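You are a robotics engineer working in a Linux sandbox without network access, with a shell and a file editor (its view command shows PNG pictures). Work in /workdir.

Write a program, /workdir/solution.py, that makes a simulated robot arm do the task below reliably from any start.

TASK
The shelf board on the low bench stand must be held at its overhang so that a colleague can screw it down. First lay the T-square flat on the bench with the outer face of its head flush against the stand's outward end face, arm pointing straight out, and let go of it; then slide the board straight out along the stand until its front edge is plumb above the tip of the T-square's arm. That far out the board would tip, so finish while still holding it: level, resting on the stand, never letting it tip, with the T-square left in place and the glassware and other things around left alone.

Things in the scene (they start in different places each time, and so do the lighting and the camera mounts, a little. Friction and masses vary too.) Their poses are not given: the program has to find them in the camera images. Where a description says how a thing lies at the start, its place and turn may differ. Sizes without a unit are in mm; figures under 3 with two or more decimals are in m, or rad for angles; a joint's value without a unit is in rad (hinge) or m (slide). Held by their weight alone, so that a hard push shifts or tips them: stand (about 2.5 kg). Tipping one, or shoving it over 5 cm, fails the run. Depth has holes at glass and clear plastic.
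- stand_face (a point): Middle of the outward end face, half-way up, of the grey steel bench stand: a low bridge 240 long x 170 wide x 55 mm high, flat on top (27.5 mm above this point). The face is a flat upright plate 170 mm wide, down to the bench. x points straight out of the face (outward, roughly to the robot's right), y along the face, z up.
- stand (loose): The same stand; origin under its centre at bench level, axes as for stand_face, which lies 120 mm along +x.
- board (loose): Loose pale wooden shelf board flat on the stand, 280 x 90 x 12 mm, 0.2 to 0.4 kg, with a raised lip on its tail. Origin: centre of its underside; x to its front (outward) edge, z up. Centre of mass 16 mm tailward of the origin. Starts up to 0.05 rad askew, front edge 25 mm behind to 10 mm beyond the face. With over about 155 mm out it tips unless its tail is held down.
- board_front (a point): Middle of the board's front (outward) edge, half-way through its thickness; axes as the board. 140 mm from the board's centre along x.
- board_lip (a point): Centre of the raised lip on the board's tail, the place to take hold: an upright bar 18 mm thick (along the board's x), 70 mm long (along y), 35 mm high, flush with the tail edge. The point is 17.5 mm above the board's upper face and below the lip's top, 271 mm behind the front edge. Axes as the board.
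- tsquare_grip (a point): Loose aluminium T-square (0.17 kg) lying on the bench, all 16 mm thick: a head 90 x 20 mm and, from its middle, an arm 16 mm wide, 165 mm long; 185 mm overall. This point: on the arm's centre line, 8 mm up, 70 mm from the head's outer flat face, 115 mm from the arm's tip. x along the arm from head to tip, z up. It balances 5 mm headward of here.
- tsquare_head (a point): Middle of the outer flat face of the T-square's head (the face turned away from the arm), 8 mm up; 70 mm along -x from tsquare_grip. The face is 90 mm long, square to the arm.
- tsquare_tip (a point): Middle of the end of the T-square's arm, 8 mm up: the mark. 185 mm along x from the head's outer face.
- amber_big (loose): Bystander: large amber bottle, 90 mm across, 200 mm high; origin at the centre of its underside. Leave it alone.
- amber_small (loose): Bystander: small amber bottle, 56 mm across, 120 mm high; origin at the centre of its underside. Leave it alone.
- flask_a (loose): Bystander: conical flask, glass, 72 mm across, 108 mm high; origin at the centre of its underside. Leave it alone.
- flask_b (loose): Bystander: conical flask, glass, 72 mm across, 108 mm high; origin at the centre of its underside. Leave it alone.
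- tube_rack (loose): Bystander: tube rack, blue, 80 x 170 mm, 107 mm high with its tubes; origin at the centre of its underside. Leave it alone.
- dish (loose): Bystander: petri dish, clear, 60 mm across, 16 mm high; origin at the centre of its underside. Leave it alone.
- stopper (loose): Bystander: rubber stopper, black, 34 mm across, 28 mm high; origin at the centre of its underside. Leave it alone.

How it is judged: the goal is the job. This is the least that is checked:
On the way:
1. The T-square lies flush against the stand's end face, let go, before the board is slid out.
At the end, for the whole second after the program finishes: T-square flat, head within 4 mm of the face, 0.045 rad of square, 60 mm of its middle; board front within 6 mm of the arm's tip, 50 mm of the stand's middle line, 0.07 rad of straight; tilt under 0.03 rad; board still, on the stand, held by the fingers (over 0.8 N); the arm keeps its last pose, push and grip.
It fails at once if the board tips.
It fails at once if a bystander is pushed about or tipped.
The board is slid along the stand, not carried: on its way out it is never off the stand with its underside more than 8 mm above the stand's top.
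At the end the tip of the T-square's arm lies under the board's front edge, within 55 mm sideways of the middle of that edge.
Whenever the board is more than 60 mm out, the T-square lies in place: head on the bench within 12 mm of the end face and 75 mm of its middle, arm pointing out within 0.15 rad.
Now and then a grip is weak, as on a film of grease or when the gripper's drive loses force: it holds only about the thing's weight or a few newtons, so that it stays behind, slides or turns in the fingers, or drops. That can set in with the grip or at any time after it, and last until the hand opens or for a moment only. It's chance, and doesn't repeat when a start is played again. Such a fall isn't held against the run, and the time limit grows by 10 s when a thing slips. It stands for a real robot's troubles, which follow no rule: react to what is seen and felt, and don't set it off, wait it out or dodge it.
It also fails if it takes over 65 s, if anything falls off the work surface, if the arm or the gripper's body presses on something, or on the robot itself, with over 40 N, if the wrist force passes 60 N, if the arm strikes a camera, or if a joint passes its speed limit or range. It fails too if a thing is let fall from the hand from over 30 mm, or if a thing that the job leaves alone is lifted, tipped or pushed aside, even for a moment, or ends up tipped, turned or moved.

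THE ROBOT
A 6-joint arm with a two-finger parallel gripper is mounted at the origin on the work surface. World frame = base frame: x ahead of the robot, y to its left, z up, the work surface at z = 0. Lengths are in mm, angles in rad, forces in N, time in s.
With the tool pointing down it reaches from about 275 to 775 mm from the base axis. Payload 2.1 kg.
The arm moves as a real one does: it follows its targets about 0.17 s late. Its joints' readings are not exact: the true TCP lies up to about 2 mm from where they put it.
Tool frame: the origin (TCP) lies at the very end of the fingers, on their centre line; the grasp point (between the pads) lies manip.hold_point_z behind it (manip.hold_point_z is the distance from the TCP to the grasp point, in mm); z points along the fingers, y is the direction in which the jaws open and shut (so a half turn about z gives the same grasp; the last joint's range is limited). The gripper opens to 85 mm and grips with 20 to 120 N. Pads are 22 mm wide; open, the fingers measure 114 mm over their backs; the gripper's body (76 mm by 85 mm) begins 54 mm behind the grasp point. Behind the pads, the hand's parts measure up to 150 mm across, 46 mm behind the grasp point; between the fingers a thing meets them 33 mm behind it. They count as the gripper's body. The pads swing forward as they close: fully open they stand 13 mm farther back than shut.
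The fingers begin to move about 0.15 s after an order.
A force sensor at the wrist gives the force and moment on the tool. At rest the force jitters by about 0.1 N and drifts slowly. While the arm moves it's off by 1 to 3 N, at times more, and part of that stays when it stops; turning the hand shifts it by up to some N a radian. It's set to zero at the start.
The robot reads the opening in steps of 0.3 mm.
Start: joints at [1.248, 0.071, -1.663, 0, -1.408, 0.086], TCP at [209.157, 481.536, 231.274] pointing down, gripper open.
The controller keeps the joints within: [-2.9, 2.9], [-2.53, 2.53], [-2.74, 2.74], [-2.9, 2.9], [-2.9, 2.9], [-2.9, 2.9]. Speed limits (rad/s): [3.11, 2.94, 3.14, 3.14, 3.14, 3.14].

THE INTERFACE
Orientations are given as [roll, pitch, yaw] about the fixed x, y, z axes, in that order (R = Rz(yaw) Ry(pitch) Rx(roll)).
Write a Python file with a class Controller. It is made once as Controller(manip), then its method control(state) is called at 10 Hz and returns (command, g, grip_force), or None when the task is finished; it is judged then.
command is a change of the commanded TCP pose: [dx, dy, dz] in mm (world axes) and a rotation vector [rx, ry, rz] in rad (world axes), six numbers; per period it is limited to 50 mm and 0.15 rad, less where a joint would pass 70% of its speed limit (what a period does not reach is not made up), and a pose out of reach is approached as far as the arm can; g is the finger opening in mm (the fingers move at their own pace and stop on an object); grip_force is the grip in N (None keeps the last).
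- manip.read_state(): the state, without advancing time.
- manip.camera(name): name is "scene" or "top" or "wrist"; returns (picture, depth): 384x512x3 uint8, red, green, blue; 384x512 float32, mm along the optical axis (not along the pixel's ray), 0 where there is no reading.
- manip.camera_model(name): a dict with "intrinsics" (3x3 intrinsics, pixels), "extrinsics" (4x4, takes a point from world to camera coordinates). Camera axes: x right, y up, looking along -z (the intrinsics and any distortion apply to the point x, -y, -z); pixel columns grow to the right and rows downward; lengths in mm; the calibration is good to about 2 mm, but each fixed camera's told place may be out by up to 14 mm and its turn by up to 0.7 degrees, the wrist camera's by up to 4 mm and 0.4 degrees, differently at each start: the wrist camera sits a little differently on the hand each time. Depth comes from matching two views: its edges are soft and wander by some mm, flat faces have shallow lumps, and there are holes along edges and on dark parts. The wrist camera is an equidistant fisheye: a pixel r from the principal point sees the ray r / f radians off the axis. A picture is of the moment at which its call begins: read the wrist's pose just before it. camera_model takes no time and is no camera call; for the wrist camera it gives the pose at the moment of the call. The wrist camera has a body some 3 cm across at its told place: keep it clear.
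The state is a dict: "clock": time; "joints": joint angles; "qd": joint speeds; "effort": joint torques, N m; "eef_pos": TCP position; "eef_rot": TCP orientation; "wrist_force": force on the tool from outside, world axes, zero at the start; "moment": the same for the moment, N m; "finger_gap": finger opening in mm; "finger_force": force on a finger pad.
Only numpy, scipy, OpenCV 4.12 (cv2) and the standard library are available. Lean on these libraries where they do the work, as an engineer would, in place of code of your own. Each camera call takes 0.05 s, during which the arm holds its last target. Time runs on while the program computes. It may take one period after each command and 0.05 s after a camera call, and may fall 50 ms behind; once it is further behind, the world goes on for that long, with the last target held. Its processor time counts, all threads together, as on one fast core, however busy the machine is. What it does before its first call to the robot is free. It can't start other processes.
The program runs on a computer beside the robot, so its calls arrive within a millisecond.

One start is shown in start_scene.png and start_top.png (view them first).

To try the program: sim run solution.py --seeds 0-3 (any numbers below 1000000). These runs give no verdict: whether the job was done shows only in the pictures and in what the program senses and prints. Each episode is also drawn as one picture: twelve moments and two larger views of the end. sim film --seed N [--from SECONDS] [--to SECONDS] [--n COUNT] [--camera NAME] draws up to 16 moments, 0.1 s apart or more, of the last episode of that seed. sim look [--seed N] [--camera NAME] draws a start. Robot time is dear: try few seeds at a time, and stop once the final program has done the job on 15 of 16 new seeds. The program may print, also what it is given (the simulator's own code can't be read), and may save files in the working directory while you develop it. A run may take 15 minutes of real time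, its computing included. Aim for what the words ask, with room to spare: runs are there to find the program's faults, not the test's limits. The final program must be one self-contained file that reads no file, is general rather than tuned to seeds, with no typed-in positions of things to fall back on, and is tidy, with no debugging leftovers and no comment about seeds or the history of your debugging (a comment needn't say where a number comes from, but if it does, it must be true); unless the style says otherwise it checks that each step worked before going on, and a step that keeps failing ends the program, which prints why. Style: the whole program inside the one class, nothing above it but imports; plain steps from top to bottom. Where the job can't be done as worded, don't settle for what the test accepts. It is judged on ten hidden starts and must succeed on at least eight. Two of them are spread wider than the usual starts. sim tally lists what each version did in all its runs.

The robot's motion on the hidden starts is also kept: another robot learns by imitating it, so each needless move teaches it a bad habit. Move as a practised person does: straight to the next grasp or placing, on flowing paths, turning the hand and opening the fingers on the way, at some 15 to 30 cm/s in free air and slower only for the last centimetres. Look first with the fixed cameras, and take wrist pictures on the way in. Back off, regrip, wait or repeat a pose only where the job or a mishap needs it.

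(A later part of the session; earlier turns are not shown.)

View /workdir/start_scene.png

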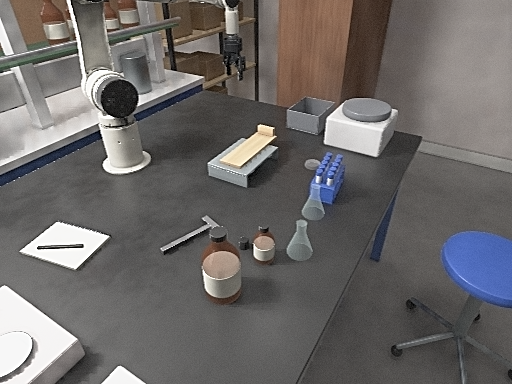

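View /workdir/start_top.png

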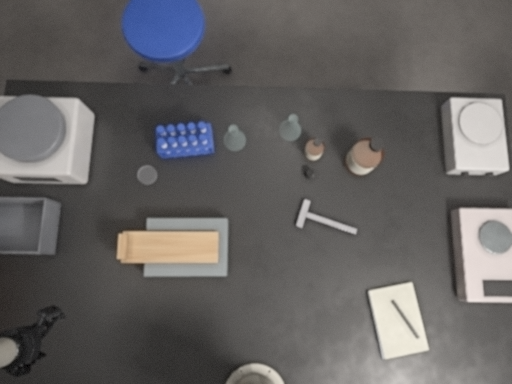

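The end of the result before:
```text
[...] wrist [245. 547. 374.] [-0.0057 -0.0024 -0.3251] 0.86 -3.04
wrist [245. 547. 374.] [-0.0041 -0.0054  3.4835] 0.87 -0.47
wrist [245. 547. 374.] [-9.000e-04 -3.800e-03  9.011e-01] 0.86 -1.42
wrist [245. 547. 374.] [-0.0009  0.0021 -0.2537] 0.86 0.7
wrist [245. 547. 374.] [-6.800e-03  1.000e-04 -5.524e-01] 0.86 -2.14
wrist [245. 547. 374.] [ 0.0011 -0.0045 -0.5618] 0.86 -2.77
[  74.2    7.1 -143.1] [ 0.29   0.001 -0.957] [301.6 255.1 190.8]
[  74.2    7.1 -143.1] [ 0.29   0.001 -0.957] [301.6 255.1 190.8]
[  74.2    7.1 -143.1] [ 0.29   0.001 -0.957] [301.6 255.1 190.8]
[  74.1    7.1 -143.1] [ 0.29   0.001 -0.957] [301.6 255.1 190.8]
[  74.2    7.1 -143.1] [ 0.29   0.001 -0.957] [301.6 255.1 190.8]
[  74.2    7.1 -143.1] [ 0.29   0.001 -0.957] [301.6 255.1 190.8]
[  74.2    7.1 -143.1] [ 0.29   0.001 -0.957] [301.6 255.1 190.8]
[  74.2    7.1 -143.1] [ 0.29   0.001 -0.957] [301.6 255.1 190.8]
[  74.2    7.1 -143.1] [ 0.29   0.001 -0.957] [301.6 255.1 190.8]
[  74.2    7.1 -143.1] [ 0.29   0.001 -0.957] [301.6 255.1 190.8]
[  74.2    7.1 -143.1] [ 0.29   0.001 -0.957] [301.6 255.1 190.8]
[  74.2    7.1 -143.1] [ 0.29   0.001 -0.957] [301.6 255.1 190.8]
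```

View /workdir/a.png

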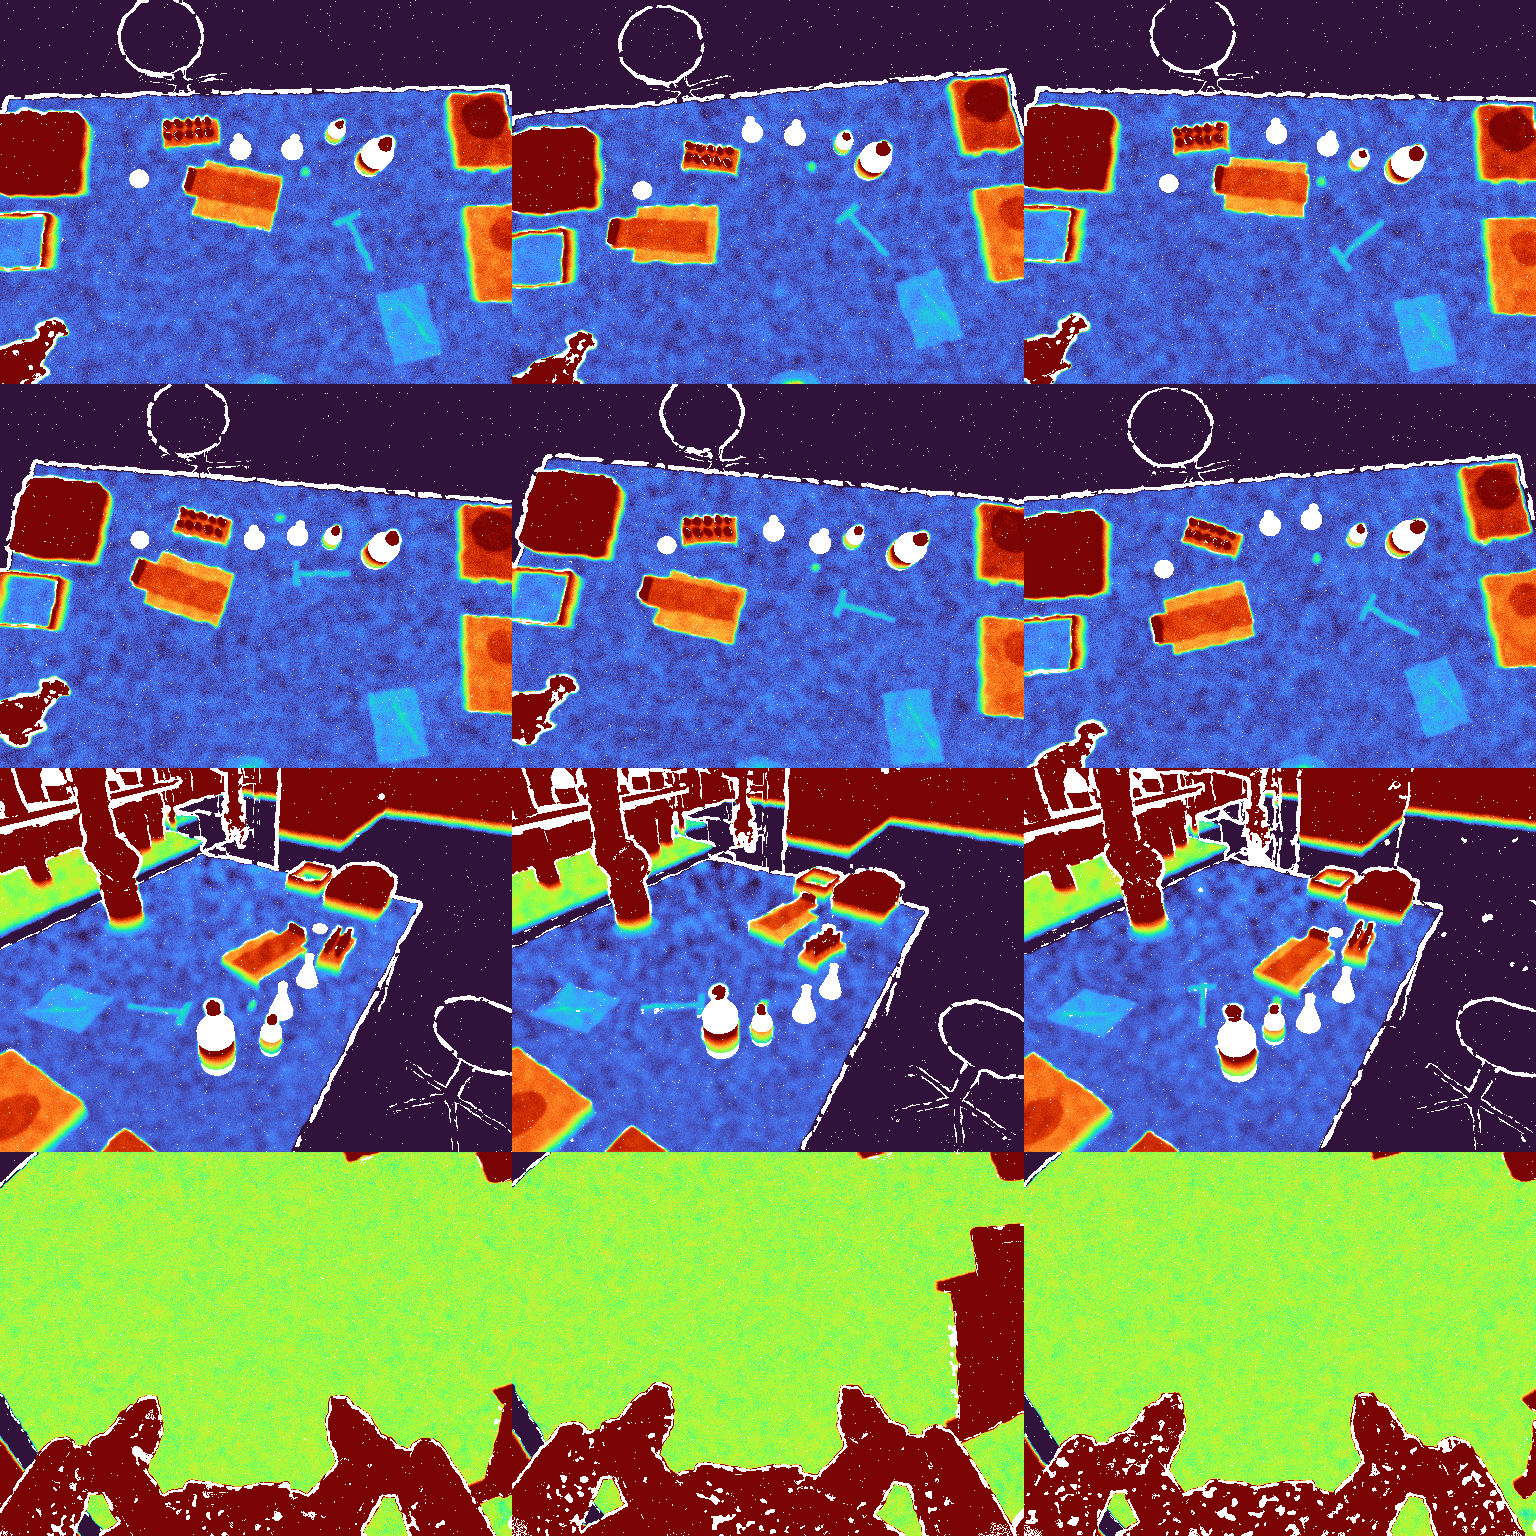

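```bash
cd /workdir; cat > per.py <<'E'
import numpy as np, cv2
class P:
    # boxes (x0,x1,half width,z0,z1)
    TSQUARE=[(-70,-50,45,0,16),(-50,115,8,0,16)]
    STAND=[(-240,0,85,0,55)]
    BOARD=[(-9,271,45,55,67)]
    def cloud(s,z,m,fish,step=1):
        K=m['intrinsics'];T=np.linalg.inv(m['extrinsics'])
        v,u=np.mgrid[:384:step,:512:step];z=z[::step,::step]
        a=(u-K[0,2])/K[0,0];b=(v-K[1,2])/K[1,1]
        if fish:
            r=np.hypot(a,b)+1e-9;k=np.tan(r)/r;a=a*k;b=b*k
        P=(np.dstack([a*z,-b*z,-z])@T[:3,:3].T+T[:3,3])[z>0]
        Q=P[abs(P[:,2])<30][::7]
        for t in(10,5,4,4):
            A=np.c_[Q[:,:2],np.ones(len(Q))]
            c=np.linalg.lstsq(A,Q[:,2],rcond=None)[0]
            Q=Q[abs(Q[:,2]-A@c)<t]
        P[:,2]-=P[:,:2]@c[:2]+c[2]
        return P
    def search(s,P,boxes,band,centre,reach,yaws,cell):
        R=max(np.hypot(max(-b[0],b[1]),b[2]) for b in boxes)+20
        r=int(R/cell); n=int(reach/cell)+r
        ij=np.round((P[:,:2]-centre)/cell).astype(int)+n
        ok=((ij>=0)&(ij<=2*n)).all(1)
        ij=ij[ok];h=P[ok,2]
        vote=np.where(h<band[0],-1.,np.where(h<band[1],1.,0))
        idx=ij[:,0]*(2*n+1)+ij[:,1]
        E=(np.bincount(idx,vote,(2*n+1)**2)/np.maximum(np.bincount(idx,None,(2*n+1)**2),1)).reshape(2*n+1,-1).astype('f4')
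        gx,gy=np.mgrid[-r:r+1,-r:r+1]*cell
        best=(-9,None)
        for yaw in yaws:
            x=gx*np.cos(yaw)+gy*np.sin(yaw);y=-gx*np.sin(yaw)+gy*np.cos(yaw)
            d=np.min([np.maximum(np.maximum(b[0]-x,x-b[1]),abs(y)-b[2]) for b in boxes],0)
            ins=d<=0;ring=(d>0)&(d<16)
            T=(ins/ins.sum()-ring/ring.sum()).astype('f4')/2
            S=cv2.matchTemplate(E,T,cv2.TM_CCORR)
            _,sc,_,(j,i)=cv2.minMaxLoc(S)
            if sc>best[0]: best=(sc,np.array([*(centre+(np.array([i,j])-(n-r))*cell),yaw]))
        return best
    def coarse(s,z,m):
        P=s.cloud(z,m,False)
        st=s.search(P,s.STAND,(40,110),np.array([480,50.]),400,-np.pi/2+np.arange(-.9,.91,.05),5)
        u=np.array([np.cos(st[1][2]),np.sin(st[1][2])])
        bo=s.search(P,s.BOARD,(61,110),st[1][:2]-278*u,50,st[1][2]+np.arange(-.1,.11,.025),4)
        ts=s.search(P,s.TSQUARE,(7,24),np.array([480,-100.]),400,np.arange(-np.pi,np.pi,.08)-np.pi/2,5)
        return st,bo,ts
E
cat > v3.py <<'E'
import pickle,numpy as np,cv2,time
from per import P
np.set_printoptions(precision=2,suppress=True)
for k in range(12):
    d=pickle.load(open(f'data/c{k}.pkl','rb'));t=time.process_time()
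    r=P().coarse(d['top'][0][1],d['top'][1])
    T=r[2][1]
    print(k,*[(round(a,2),b) for a,b in r],round(time.process_time()-t,2),'q6',round(np.arctan2(T[1],T[0])-T[2]-np.pi,2))
E
python3 v3.py
```

```text
0 (0.76, array([615.  ,  45.  ,  -1.32])) (0.74, array([546.22, 314.36,  -1.35])) (0.73, array([ 420.  , -200.  ,   -1.35])) 0.23 q6 -2.23
1 (0.8, array([470.  , 135.  ,  -1.77])) (0.79, array([537.23, 399.46,  -1.82])) (0.78, array([ 495.  , -135.  ,   -1.91])) 0.1 q6 -1.5
2 (0.8, array([550.  , -50.  ,  -1.57])) (0.8, array([542.  , 244.  ,  -1.57])) (0.77, array([ 520.  , -305.  ,   -1.75])) 0.09 q6 -1.92
3 (0.77, array([585.  , -50.  ,  -1.82])) (0.81, array([665.78, 211.36,  -1.8 ])) (0.77, array([ 485.  , -290.  ,   -2.79])) 0.09 q6 -0.89
4 (0.76, array([505.  , 185.  ,  -1.67])) (0.79, array([540.75, 477.61,  -1.75])) (0.76, array([ 475.  , -265.  ,   -2.55])) 0.09 q6 -1.1
5 (0.73, array([625.  , -75.  ,  -1.67])) (0.76, array([656.75, 197.61,  -1.67])) (0.76, array([ 470.  , -230.  ,   -0.87])) 0.09 q6 -2.72
6 (0.76, array([535.  , 120.  ,  -1.77])) (0.75, array([590.23, 388.46,  -1.82])) (0.74, array([ 645.  , -155.  ,   -1.43])) 0.09 q6 -1.95
7 (0.78, array([480.  , 110.  ,  -1.72])) (0.8, array([529.54, 388.88,  -1.67])) (0.82, array([ 550.  , -255.  ,   -1.75])) 0.09 q6 -1.82
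8 (0.77, array([535.  , 105.  ,  -1.42])) (0.79, array([493.46, 371.88,  -1.45])) (0.78, array([ 470.  , -315.  ,   -2.23])) 0.1 q6 -1.5
9 (0.76, array([645.  ,  65.  ,  -1.47])) (0.76, array([621.25, 333.61,  -1.4 ])) (0.74, array([ 505.  , -310.  ,   -2.71])) 0.1 q6 -0.98
10 (0.79, array([470.  ,  70.  ,  -1.77])) (0.8, array([497.23, 350.46,  -1.7 ])) (0.78, array([ 480.  , -170.  ,   -2.15])) 0.1 q6 -1.33
11 (0.82, array([445.  ,  90.  ,  -1.82])) (0.79, array([533.78, 367.36,  -1.85])) (0.77, array([ 425.  , -325.  ,   -1.43])) 0.1 q6 -2.36
```

```bash
cd /workdir; mkdir -p log; (cat per.py; cat <<'E'
import pickle,os
from scipy.interpolate import BSpline
class Controller(P):
    def __init__(s,m):
        s.m=m;s.g=85;s.f=40;s.v=0;s.log=[];s.pics=[];s.steps=s.run()
    def control(s,st):
        s.st=st
        r=next(s.steps,None)
        s.log.append((st,s.cmd.copy(),s.g))
        if r is None:
            pickle.dump((s.log,s.pics,s.c),open('/workdir/log/h%d.pkl'%len(os.listdir('/workdir/log')),'wb'))
        return r
    def step(s,p):
        d=p-s.cmd;s.cmd=p.copy()
        return [*d[:3],0,0,d[3]],s.g,s.f
    def snap(s):
        m=s.m.camera_model('wrist');st=s.m.read_state();s.pics.append((s.m.camera('wrist'),m,st))
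    def glide(s,route,speed,every=4):
        pts=np.array([s.cmd,*route]);k=min(2,len(pts)-1)
        t=np.r_[[0]*k,np.linspace(0,1,len(pts)-k+1),[1]*k]
        c=BSpline(t,pts,k)(np.linspace(0,1,200))
        L=np.r_[0,np.cumsum(np.linalg.norm(np.diff(c,axis=0)*[1,1,1,150],axis=1))]
        d=0;v=0;i=0
        while d<L[-1]:
            v=min(speed,v+60,np.sqrt(2*400*(L[-1]-d))*.8+5);d+=v*.1
            i+=1
            if i%every==0:s.snap()
            yield s.step(np.array([np.interp(d,L,x) for x in c.T]))
    def wait(s,n):
        for _ in range(n): yield s.step(s.cmd)
    def run(s):
        s.cmd=np.r_[s.st['eef_pos'],s.st['eef_rot'][2]]
        s.c=s.coarse(s.m.camera('top')[1],s.m.camera_model('top'))
        S,B,T=[x[1] for x in s.c]
        y=T[2]+np.pi
        s.g=50
        yield from s.glide([[*(S[:2]+[-40,0]),230,(y+s.cmd[3])/2],[*T[:2],130,y],[*T[:2],30,y]],270)
        yield from s.wait(5); s.snap()
        u=np.array([np.cos(S[2]),np.sin(S[2])]);y=S[2]+np.pi
        yield from s.glide([[*T[:2],50,s.cmd[3]],[*(S[:2]+120*u),50,y],[*(S[:2]+85*u),20,y]],200)
        yield from s.wait(5); s.snap()
        y2=B[2]+np.pi/2
        yield from s.glide([[*s.cmd[:2],160,y],[*B[:2],170,y2],[*B[:2],115,y2]],250,3)
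        yield from s.wait(5); s.snap()
        yield from s.glide([[*(S[:2]-86*u),115,y2]],100)
        yield from s.wait(5); s.snap()
E
) > hov.py; sim run hov.py --seeds 0-2
cat > v4.py <<'E'
import pickle,numpy as np,cv2,sys
np.set_printoptions(precision=2,suppress=True,linewidth=200)
log,pics,c=pickle.load(open(sys.argv[1],'rb'))
ims=[]
for i,((p,z),m,st) in enumerate(pics):
    p=p[...,::-1].copy();cv2.putText(p,'%d %.1f z%d'%(i,st['clock'],st['eef_pos'][2]),(5,20),0,.6,(0,255,0));ims.append(p)
ims=ims[1:21]
while len(ims)%4: ims.append(ims[0]*0)
cv2.imwrite('a.png',np.vstack([np.hstack(ims[i:i+4]) for i in range(0,len(ims),4)]))
if len(sys.argv)>2:
  for st,cmd,g in log: print('%.2f'%st['clock'],cmd,st['eef_pos'],st['eef_rot'][2].round(2),st['wrist_force'],round(st['finger_gap'],1))
E
python3 v4.py log/h0.pkl 1
```

View /workdir/a.png

```text
seed 0: ran (15.22 s, 0.12 s of it while the program computed)
  peaks (forces smoothed over 0.04 s; joint_speed as a share of its limit): {'wrist_N': 0.86, 'joint_speed': 0.37}
seed 1: ran (15.28 s, 0.13 s of it while the program computed)
  peaks (forces smoothed over 0.04 s; joint_speed as a share of its limit): {'wrist_N': 1.01, 'joint_speed': 0.38}
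seed 2: ran (14.28 s, 0.13 s of it while the program computed)
  peaks (forces smoothed over 0.04 s; joint_speed as a share of its limit): {'wrist_N': 0.93, 'joint_speed': 0.37}
seed 0 drawn, picture: /workdir/pics/film_15_0.png
seed 1 drawn, picture: /workdir/pics/film_15_1.png
seed 2 drawn, picture: /workdir/pics/film_15_2.png
3 run
0.00 [212.91 476.78 231.02   1.16] [209.08 481.37 231.03] 1.16 [0. 0. 0.] 85.4
0.28 [220.57 467.6  230.99   1.17] [209.2  481.28 231.16] 1.16 [0.09 0.29 0.18] 85.4
0.38 [232.02 453.79 230.92   1.18] [211.3  478.69 231.17] 1.17 [-0.94  0.26 -0.24] 79.7
0.48 [247.19 435.3  230.78   1.19] [217.08 471.62 230.96] 1.17 [0.06 1.7  0.44] 66.3
0.63 [264.12 414.39 230.56   1.21] [230.22 456.42 231.53] 1.18 [-0.73  0.92 -0.96] 49.9
0.73 [280.89 393.36 230.28   1.23] [240.99 443.51 231.3 ] 1.19 [-1.01  1.59 -2.52] 49.9
0.83 [297.5  372.21 229.92   1.24] [255.86 425.29 231.04] 1.2 [-1.38  0.33  0.16] 49.9
0.93 [313.93 350.92 229.47   1.26] [272.41 405.   231.14] 1.22 [-1.29  0.52 -0.66] 49.9
1.08 [330.16 329.49 228.94   1.27] [294.22 377.53 231.13] 1.23 [-1.23  0.66  0.8 ] 49.9
1.18 [346.17 307.89 228.31   1.29] [306.85 361.1  230.54] 1.25 [-1.84  0.53 -0.8 ] 49.9
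1.28 [361.94 286.13 227.58   1.31] [322.  341.2 229.9] 1.26 [0.56 1.31 0.65] 49.9
1.38 [377.44 264.18 226.72   1.32] [337.99 319.98 229.45] 1.28 [1.64 1.33 0.98] 49.9
1.53 [392.62 242.03 225.73   1.34] [358.62 291.46 228.63] 1.3 [-0.54  1.2   0.37] 49.9
1.63 [407.47 219.66 224.6    1.36] [370.63 274.63 227.95] 1.31 [-1.17  2.09 -1.17] 49.9
1.73 [421.9  197.04 223.3    1.38] [384.92 254.19 227.27] 1.33 [-0.25  1.29 -0.9 ] 49.9
1.83 [435.87 174.16 221.8    1.39] [399.47 231.98 226.22] 1.35 [0.22 1.11 2.55] 49.9
1.98 [449.3  150.97 220.09   1.41] [418.14 202.17 224.21] 1.37 [-0.5   0.49  0.46] 49.9
2.08 [462.07 127.45 218.12   1.43] [429.11 184.73 223.27] 1.39 [1.38 2.29 0.02] 49.9
2.18 [474.04 103.55 215.83   1.45] [441.9  163.43 221.89] 1.4 [ 1.51  1.94 -0.6 ] 49.9
2.28 [485.03  79.24 213.18   1.47] [454.8  140.35 220.01] 1.42 [1.89 1.12 1.6 ] 49.9
2.43 [494.74  54.46 210.07   1.5 ] [470.53 109.02 216.84] 1.44 [-0.75 -1.06 -0.13] 49.9
2.53 [502.77  29.19 206.38   1.52] [479.41  90.52 215.18] 1.46 [-0.58  2.46  0.49] 49.9
2.63 [508.51   3.46 201.95   1.54] [489.1   67.79 212.64] 1.48 [0.74 0.95 1.11] 49.9
2.73 [511.01 -22.56 196.57   1.57] [497.77  43.04 209.1 ] 1.51 [-0.05 -0.3   1.41] 49.9
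2.88 [508.89 -48.27 189.97   1.6 ] [506.1    9.41 203.29] 1.53 [-0.44  1.3   0.41] 49.9
2.98 [500.54 -72.23 182.07   1.63] [508.99 -10.47 199.52] 1.56 [-0.53  0.89 -0.3 ] 49.9
3.08 [487.34 -93.56 172.98   1.65] [509.52 -34.41 194.49] 1.58 [ 0.39  0.31 -1.2 ] 49.9
3.18 [ 474.25 -114.25  162.33    1.68] [504.19 -59.   186.65] 1.61 [ 0.72  0.06 -0.34] 49.9
3.33 [ 461.65 -134.17  149.74    1.7 ] [490.07 -88.68 175.49] 1.64 [-0.75  0.57 -1.21] 49.9
3.43 [ 449.8  -152.9   134.78    1.73] [ 480.94 -104.91  168.01] 1.67 [1.43 0.5  1.45] 49.9
3.53 [ 439.6  -169.03  117.93    1.75] [ 469.18 -123.76  157.05] 1.69 [-3.32  0.6  -0.36] 49.9
3.63 [ 431.81 -181.34  100.44    1.77] [ 457.31 -142.82  143.67] 1.71 [ 0.96  0.31 -1.81] 49.9
3.78 [ 426.36 -189.94   83.2     1.78] [ 442.61 -165.24  123.68] 1.74 [0.85 1.54 0.44] 49.9
3.88 [ 422.96 -195.32   67.18    1.78] [ 436.78 -175.82  110.76] 1.75 [-0.07  0.18 -0.05] 49.9
3.98 [ 421.11 -198.24   53.22    1.79] [ 430.54 -185.31   94.55] 1.77 [-0.75  1.15 -0.65] 49.9
4.08 [ 420.28 -199.55   41.9     1.79] [ 425.72 -192.36   78.09] 1.78 [ 0.1   0.3  -0.08] 49.9
4.23 [ 420.03 -199.96   33.6     1.79] [ 421.47 -197.58   58.26] 1.78 [ 0.55 -0.19 -0.8 ] 49.9
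4.33 [ 420.   -200.     30.      1.79] [ 421.38 -198.94   48.94] 1.79 [0.02 0.12 0.98] 49.9
4.43 [ 420.   -200.     30.      1.79] [ 420.65 -199.4    39.66] 1.79 [0.37 0.05 0.27] 49.9
4.53 [ 420.   -200.     30.      1.79] [ 419.96 -199.46   33.29] 1.79 [ 0.76  0.67 -0.25] 49.9
4.63 [ 420.   -200.     30.      1.79] [ 419.99 -199.57   31.06] 1.79 [ 0.92  0.74 -0.02] 49.9
4.73 [ 420.   -200.     30.      1.79] [ 420.36 -199.76   30.86] 1.79 [0.33 0.51 0.2 ] 49.9
4.83 [ 420.   -200.     30.      1.79] [ 420.44 -199.84   30.82] 1.79 [0.25 0.68 0.29] 49.9
4.93 [ 422.23 -198.73   35.23    1.79] [ 420.35 -199.84   30.66] 1.79 [0.13 0.64 0.32] 49.9
5.08 [ 431.4  -193.47   40.71    1.79] [ 420.22 -199.82   30.48] 1.79 [0.35 0.83 0.27] 49.9
5.18 [ 446.61 -184.76   44.73    1.79] [ 420.44 -198.87   32.17] 1.79 [-0.35  0.47  0.46] 49.9
5.28 [ 463.82 -174.89   47.18    1.8 ] [ 427.59 -195.83   38.05] 1.79 [-0.93 -0.59 -0.82] 49.9
5.43 [ 481.13 -164.98   48.62    1.8 ] [ 444.56 -186.57   44.52] 1.79 [ 0.35  0.01 -1.07] 49.9
5.53 [ 498.46 -155.05   49.46    1.8 ] [ 456.5  -179.22   46.36] 1.79 [0.62 0.35 0.74] 49.9
5.63 [ 515.81 -145.11   49.88    1.8 ] [ 472.54 -170.16   48.16] 1.8 [0.98 1.72 0.27] 49.9
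5.73 [ 533.16 -135.17   50.      1.81] [ 489.45 -160.3    49.17] 1.8 [-0.44  2.1  -0.04] 49.9
5.88 [ 550.39 -125.02   49.79    1.81] [ 511.59 -146.97   49.3 ] 1.8 [-0.15  0.79 -0.62] 49.9
5.98 [ 567.34 -114.44   49.12    1.81] [ 525.07 -139.37   49.93] 1.8 [-2.35 -0.99 -0.53] 49.9
6.08 [ 583.9  -103.3    47.84    1.81] [ 541.61 -130.12   50.3 ] 1.81 [ 1.74 -0.44  0.82] 49.9
6.18 [599.85 -91.43  45.74   1.81] [ 558.34 -119.8    49.61] 1.81 [0.35 0.76 0.47] 49.9
6.33 [614.75 -78.59  42.41   1.82] [ 579.66 -105.28   47.4 ] 1.81 [-0.35  0.56 -1.24] 49.9
6.43 [626.   -66.46  38.03   1.82] [592.3  -96.39  46.51] 1.81 [1.02 1.41 0.69] 49.9
6.53 [633.2  -55.43  32.69   1.82] [606.95 -85.02  44.33] 1.82 [0.72 0.84 0.15] 49.9
6.63 [636.31 -46.26  27.     1.82] [619.34 -72.73  39.97] 1.82 [1.08 0.07 0.49] 49.9
6.78 [636.49 -39.8   22.09   1.82] [630.08 -57.6   32.88] 1.82 [-0.49  1.18 -0.59] 49.9
6.88 [636.03 -37.36  20.     1.82] [633.76 -50.6   29.48] 1.82 [ 1.02  0.63 -0.23] 49.9
6.98 [636.03 -37.36  20.     1.82] [635.61 -43.8   25.34] 1.82 [ 0.3   0.54 -0.25] 49.9
7.08 [636.03 -37.36  20.     1.82] [636.4  -39.32  22.54] 1.82 [0.32 0.65 0.29] 49.9
7.18 [636.03 -37.36  20.     1.82] [636.5  -37.77  21.44] 1.82 [-0.29  0.48 -0.41] 49.9
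7.28 [636.03 -37.36  20.     1.82] [636.46 -37.62  21.09] 1.82 [ 0.34  0.1  -0.04] 49.9
7.38 [636.03 -37.36  20.     1.82] [636.38 -37.6   20.84] 1.82 [0.   0.27 0.26] 49.9
7.48 [636.01 -37.27  26.     1.82] [636.27 -37.49  20.59] 1.82 [-0.02  0.4   0.21] 49.9
7.63 [635.83 -36.58  37.97   1.82] [636.2  -37.31  20.45] 1.82 [ 0.17  0.58 -0.05] 49.9
7.73 [635.19 -34.08  55.68   1.81] [634.92 -37.19  22.46] 1.82 [-0.08  0.07  0.36] 49.9
7.88 [633.55 -27.66  78.29   1.78] [635.46 -36.46  35.38] 1.82 [ 0.77  0.76 -0.87] 49.9
7.98 [630.85 -17.07  99.52   1.73] [634.84 -34.81  47.93] 1.81 [-0.08  0.26  0.6 ] 49.9
8.08 [627.25  -2.99 117.4    1.66] [634.04 -30.31  66.94] 1.79 [-0.41  0.51  0.26] 49.9
8.23 [623.01  13.62 131.61   1.59] [632.69 -18.9   95.79] 1.74 [-0.01  1.21 -0.75] 49.9
8.33 [618.37  31.81 142.5    1.51] [629.4   -9.16 109.68] 1.69 [-0.6  -0.45 -0.03] 49.9
8.43 [613.49  50.92 150.61   1.42] [626.09   5.15 124.53] 1.62 [0.76 0.51 0.33] 49.9
8.58 [608.47  70.57 156.5    1.33] [621.34  28.01 142.05] 1.53 [ 0.62  1.52 -0.35] 49.9
8.68 [603.38  90.52 160.6    1.24] [617.14  42.27 148.6 ] 1.46 [ 0.67  0.06 -1.42] 49.9
8.78 [598.24 110.62 163.25   1.15] [612.48  60.26 154.89] 1.38 [ 1.4  -0.2  -0.72] 49.9
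8.93 [593.09 130.81 164.71   1.06] [606.04  86.23 161.82] 1.27 [-1.19  0.58 -1.53] 49.9
9.03 [587.93 151.02 165.28   0.97] [601.94 101.5  164.07] 1.19 [ 0.2  -1.11 -0.88] 49.9
9.13 [582.76 171.24 165.4    0.87] [597.15 120.2  165.87] 1.11 [-0.56  0.31  1.02] 49.9
9.28 [577.6  191.46 165.02   0.78] [590.35 146.67 167.35] 0.99 [0.81 0.4  0.7 ] 49.9
9.38 [572.44 211.67 164.02   0.69] [586.14 162.02 167.43] 0.92 [-1.82 -0.76 -0.11] 49.9
9.48 [567.29 231.84 162.2    0.6 ] [581.11 180.68 167.51] 0.83 [-0.44  0.57 -0.77] 49.9
9.63 [562.17 251.91 159.24   0.51] [574.14 207.07 166.68] 0.72 [-1.24 -0.49  0.09] 49.9
9.73 [557.57 269.93 155.13   0.43] [570.03 222.4  165.52] 0.64 [ 0.77 -0.81  0.59] 49.9
9.83 [553.62 285.39 149.76   0.36] [565.45 241.01 163.33] 0.56 [ 0.53 -0.67  1.  ] 49.9
9.98 [550.4  298.   142.96   0.3 ] [558.8  265.5  158.35] 0.45 [-0.09  0.9  -0.73] 49.9
10.08 [548.04 307.24 134.7    0.26] [555.8  278.03 154.72] 0.39 [ 1.56 -0.29  0.22] 49.9
10.18 [546.7  312.49 125.7    0.23] [552.62 290.93 149.09] 0.34 [-0.36  1.07  2.25] 49.9
10.33 [546.26 314.22 118.01   0.23] [548.56 304.83 138.85] 0.28 [ 0.27 -0.68 -0.18] 49.9
10.43 [546.22 314.36 115.     0.23] [547.99 310.33 132.99] 0.25 [-0.41  0.32  1.62] 49.9
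10.53 [546.22 314.36 115.     0.23] [547.25 313.39 125.2 ] 0.24 [-0.49 -0.16 -0.73] 49.9
10.63 [546.22 314.36 115.     0.23] [546.42 314.02 118.75] 0.23 [-0.12 -0.17 -1.27] 49.9
10.73 [546.22 314.36 115.     0.23] [546.39 314.14 116.39] 0.23 [-0.52 -0.17 -0.22] 49.9
10.83 [546.22 314.36 115.     0.23] [546.61 314.32 116.1 ] 0.22 [-0.38 -0.04  0.01] 49.9
10.93 [546.22 314.36 115.     0.23] [546.61 314.42 115.98] 0.22 [-0.38 -0.14  0.21] 49.9
11.03 [547.71 308.54 115.     0.23] [546.5  314.47 115.71] 0.22 [-0.27  0.09  0.32] 49.9
11.18 [550.18 298.86 115.     0.23] [546.35 314.36 115.31] 0.23 [-0.38  0.46  0.35] 49.9
11.28 [552.65 289.17 115.     0.23] [546.66 311.37 114.34] 0.23 [-0.51  0.98  0.12] 49.9
11.38 [555.13 279.48 115.     0.23] [548.55 303.85 114.24] 0.23 [-0.39  0.37  0.52] 49.9
11.53 [557.6  269.79 115.     0.23] [552.32 291.26 115.24] 0.22 [-0.39 -0.91  0.07] 49.9
11.63 [560.08 260.1  115.     0.23] [554.25 283.97 115.31] 0.22 [-1.55  0.01  0.01] 49.9
11.73 [562.55 250.41 115.     0.23] [556.42 274.98 115.16] 0.23 [-0.25 -0.46 -0.12] 49.9
11.83 [565.02 240.72 115.     0.23] [558.91 265.36 115.22] 0.22 [-0.56 -0.11  1.36] 49.9
11.98 [567.5  231.03 115.     0.23] [562.23 252.68 115.38] 0.22 [ 0.08 -1.1  -0.02] 49.9
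12.08 [569.97 221.34 115.     0.23] [564.04 245.46 115.26] 0.23 [ 0.19  0.47 -1.37] 49.9
12.18 [572.45 211.65 115.     0.23] [566.26 236.45 115.16] 0.23 [-0.77  0.6   0.54] 49.9
12.28 [574.92 201.96 115.     0.23] [568.78 226.75 115.23] 0.23 [-0.48  0.1  -0.36] 49.9
12.43 [577.39 192.27 115.     0.23] [572.09 213.97 115.32] 0.22 [-0.52 -0.64  0.58] 49.9
12.53 [579.87 182.59 115.     0.23] [573.92 206.72 115.24] 0.23 [-0.94  0.15  0.78] 49.9
12.63 [582.34 172.9  115.     0.23] [576.17 197.72 115.2 ] 0.23 [-0.71  0.37  1.11] 49.9
12.73 [584.82 163.21 115.     0.23] [578.68 188.   115.24] 0.23 [-0.93 -0.67  1.27] 49.9
12.88 [587.29 153.52 115.     0.23] [581.95 175.2  115.28] 0.22 [0.03 0.01 0.1 ] 49.9
12.98 [589.76 143.83 115.     0.23] [583.8  167.96 115.25] 0.23 [ 0.05 -0.86  0.52] 49.9
13.08 [592.13 134.58 115.     0.23] [586.09 158.98 115.24] 0.23 [-0.96  1.52 -0.2 ] 49.9
13.18 [593.67 128.52 115.     0.23] [588.58 149.28 115.25] 0.23 [-0.46  1.02  0.63] 49.9
13.33 [593.72 128.33 115.     0.23] [591.57 136.91 115.25] 0.22 [ 0.26  0.31 -0.08] 49.9
13.43 [593.72 128.33 115.     0.23] [592.72 131.91 115.25] 0.22 [-0.78 -0.1   0.05] 49.9
13.53 [593.72 128.33 115.     0.23] [593.3  129.35 115.27] 0.22 [-0.52  0.25  0.15] 49.9
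13.63 [593.72 128.33 115.     0.23] [593.63 128.88 115.47] 0.23 [-0.48 -0.02 -0.12] 49.9
13.73 [593.72 128.33 115.     0.23] [593.74 128.89 115.46] 0.23 [-0.44  0.37  0.03] 49.9
13.83 [593.72 128.33 115.     0.23] [593.76 128.82 115.34] 0.23 [-0.1   0.15 -0.22] 49.9
13.93 [593.72 128.33 115.     0.23] [593.8  128.71 115.27] 0.23 [-0.48  0.54 -0.07] 49.9
```

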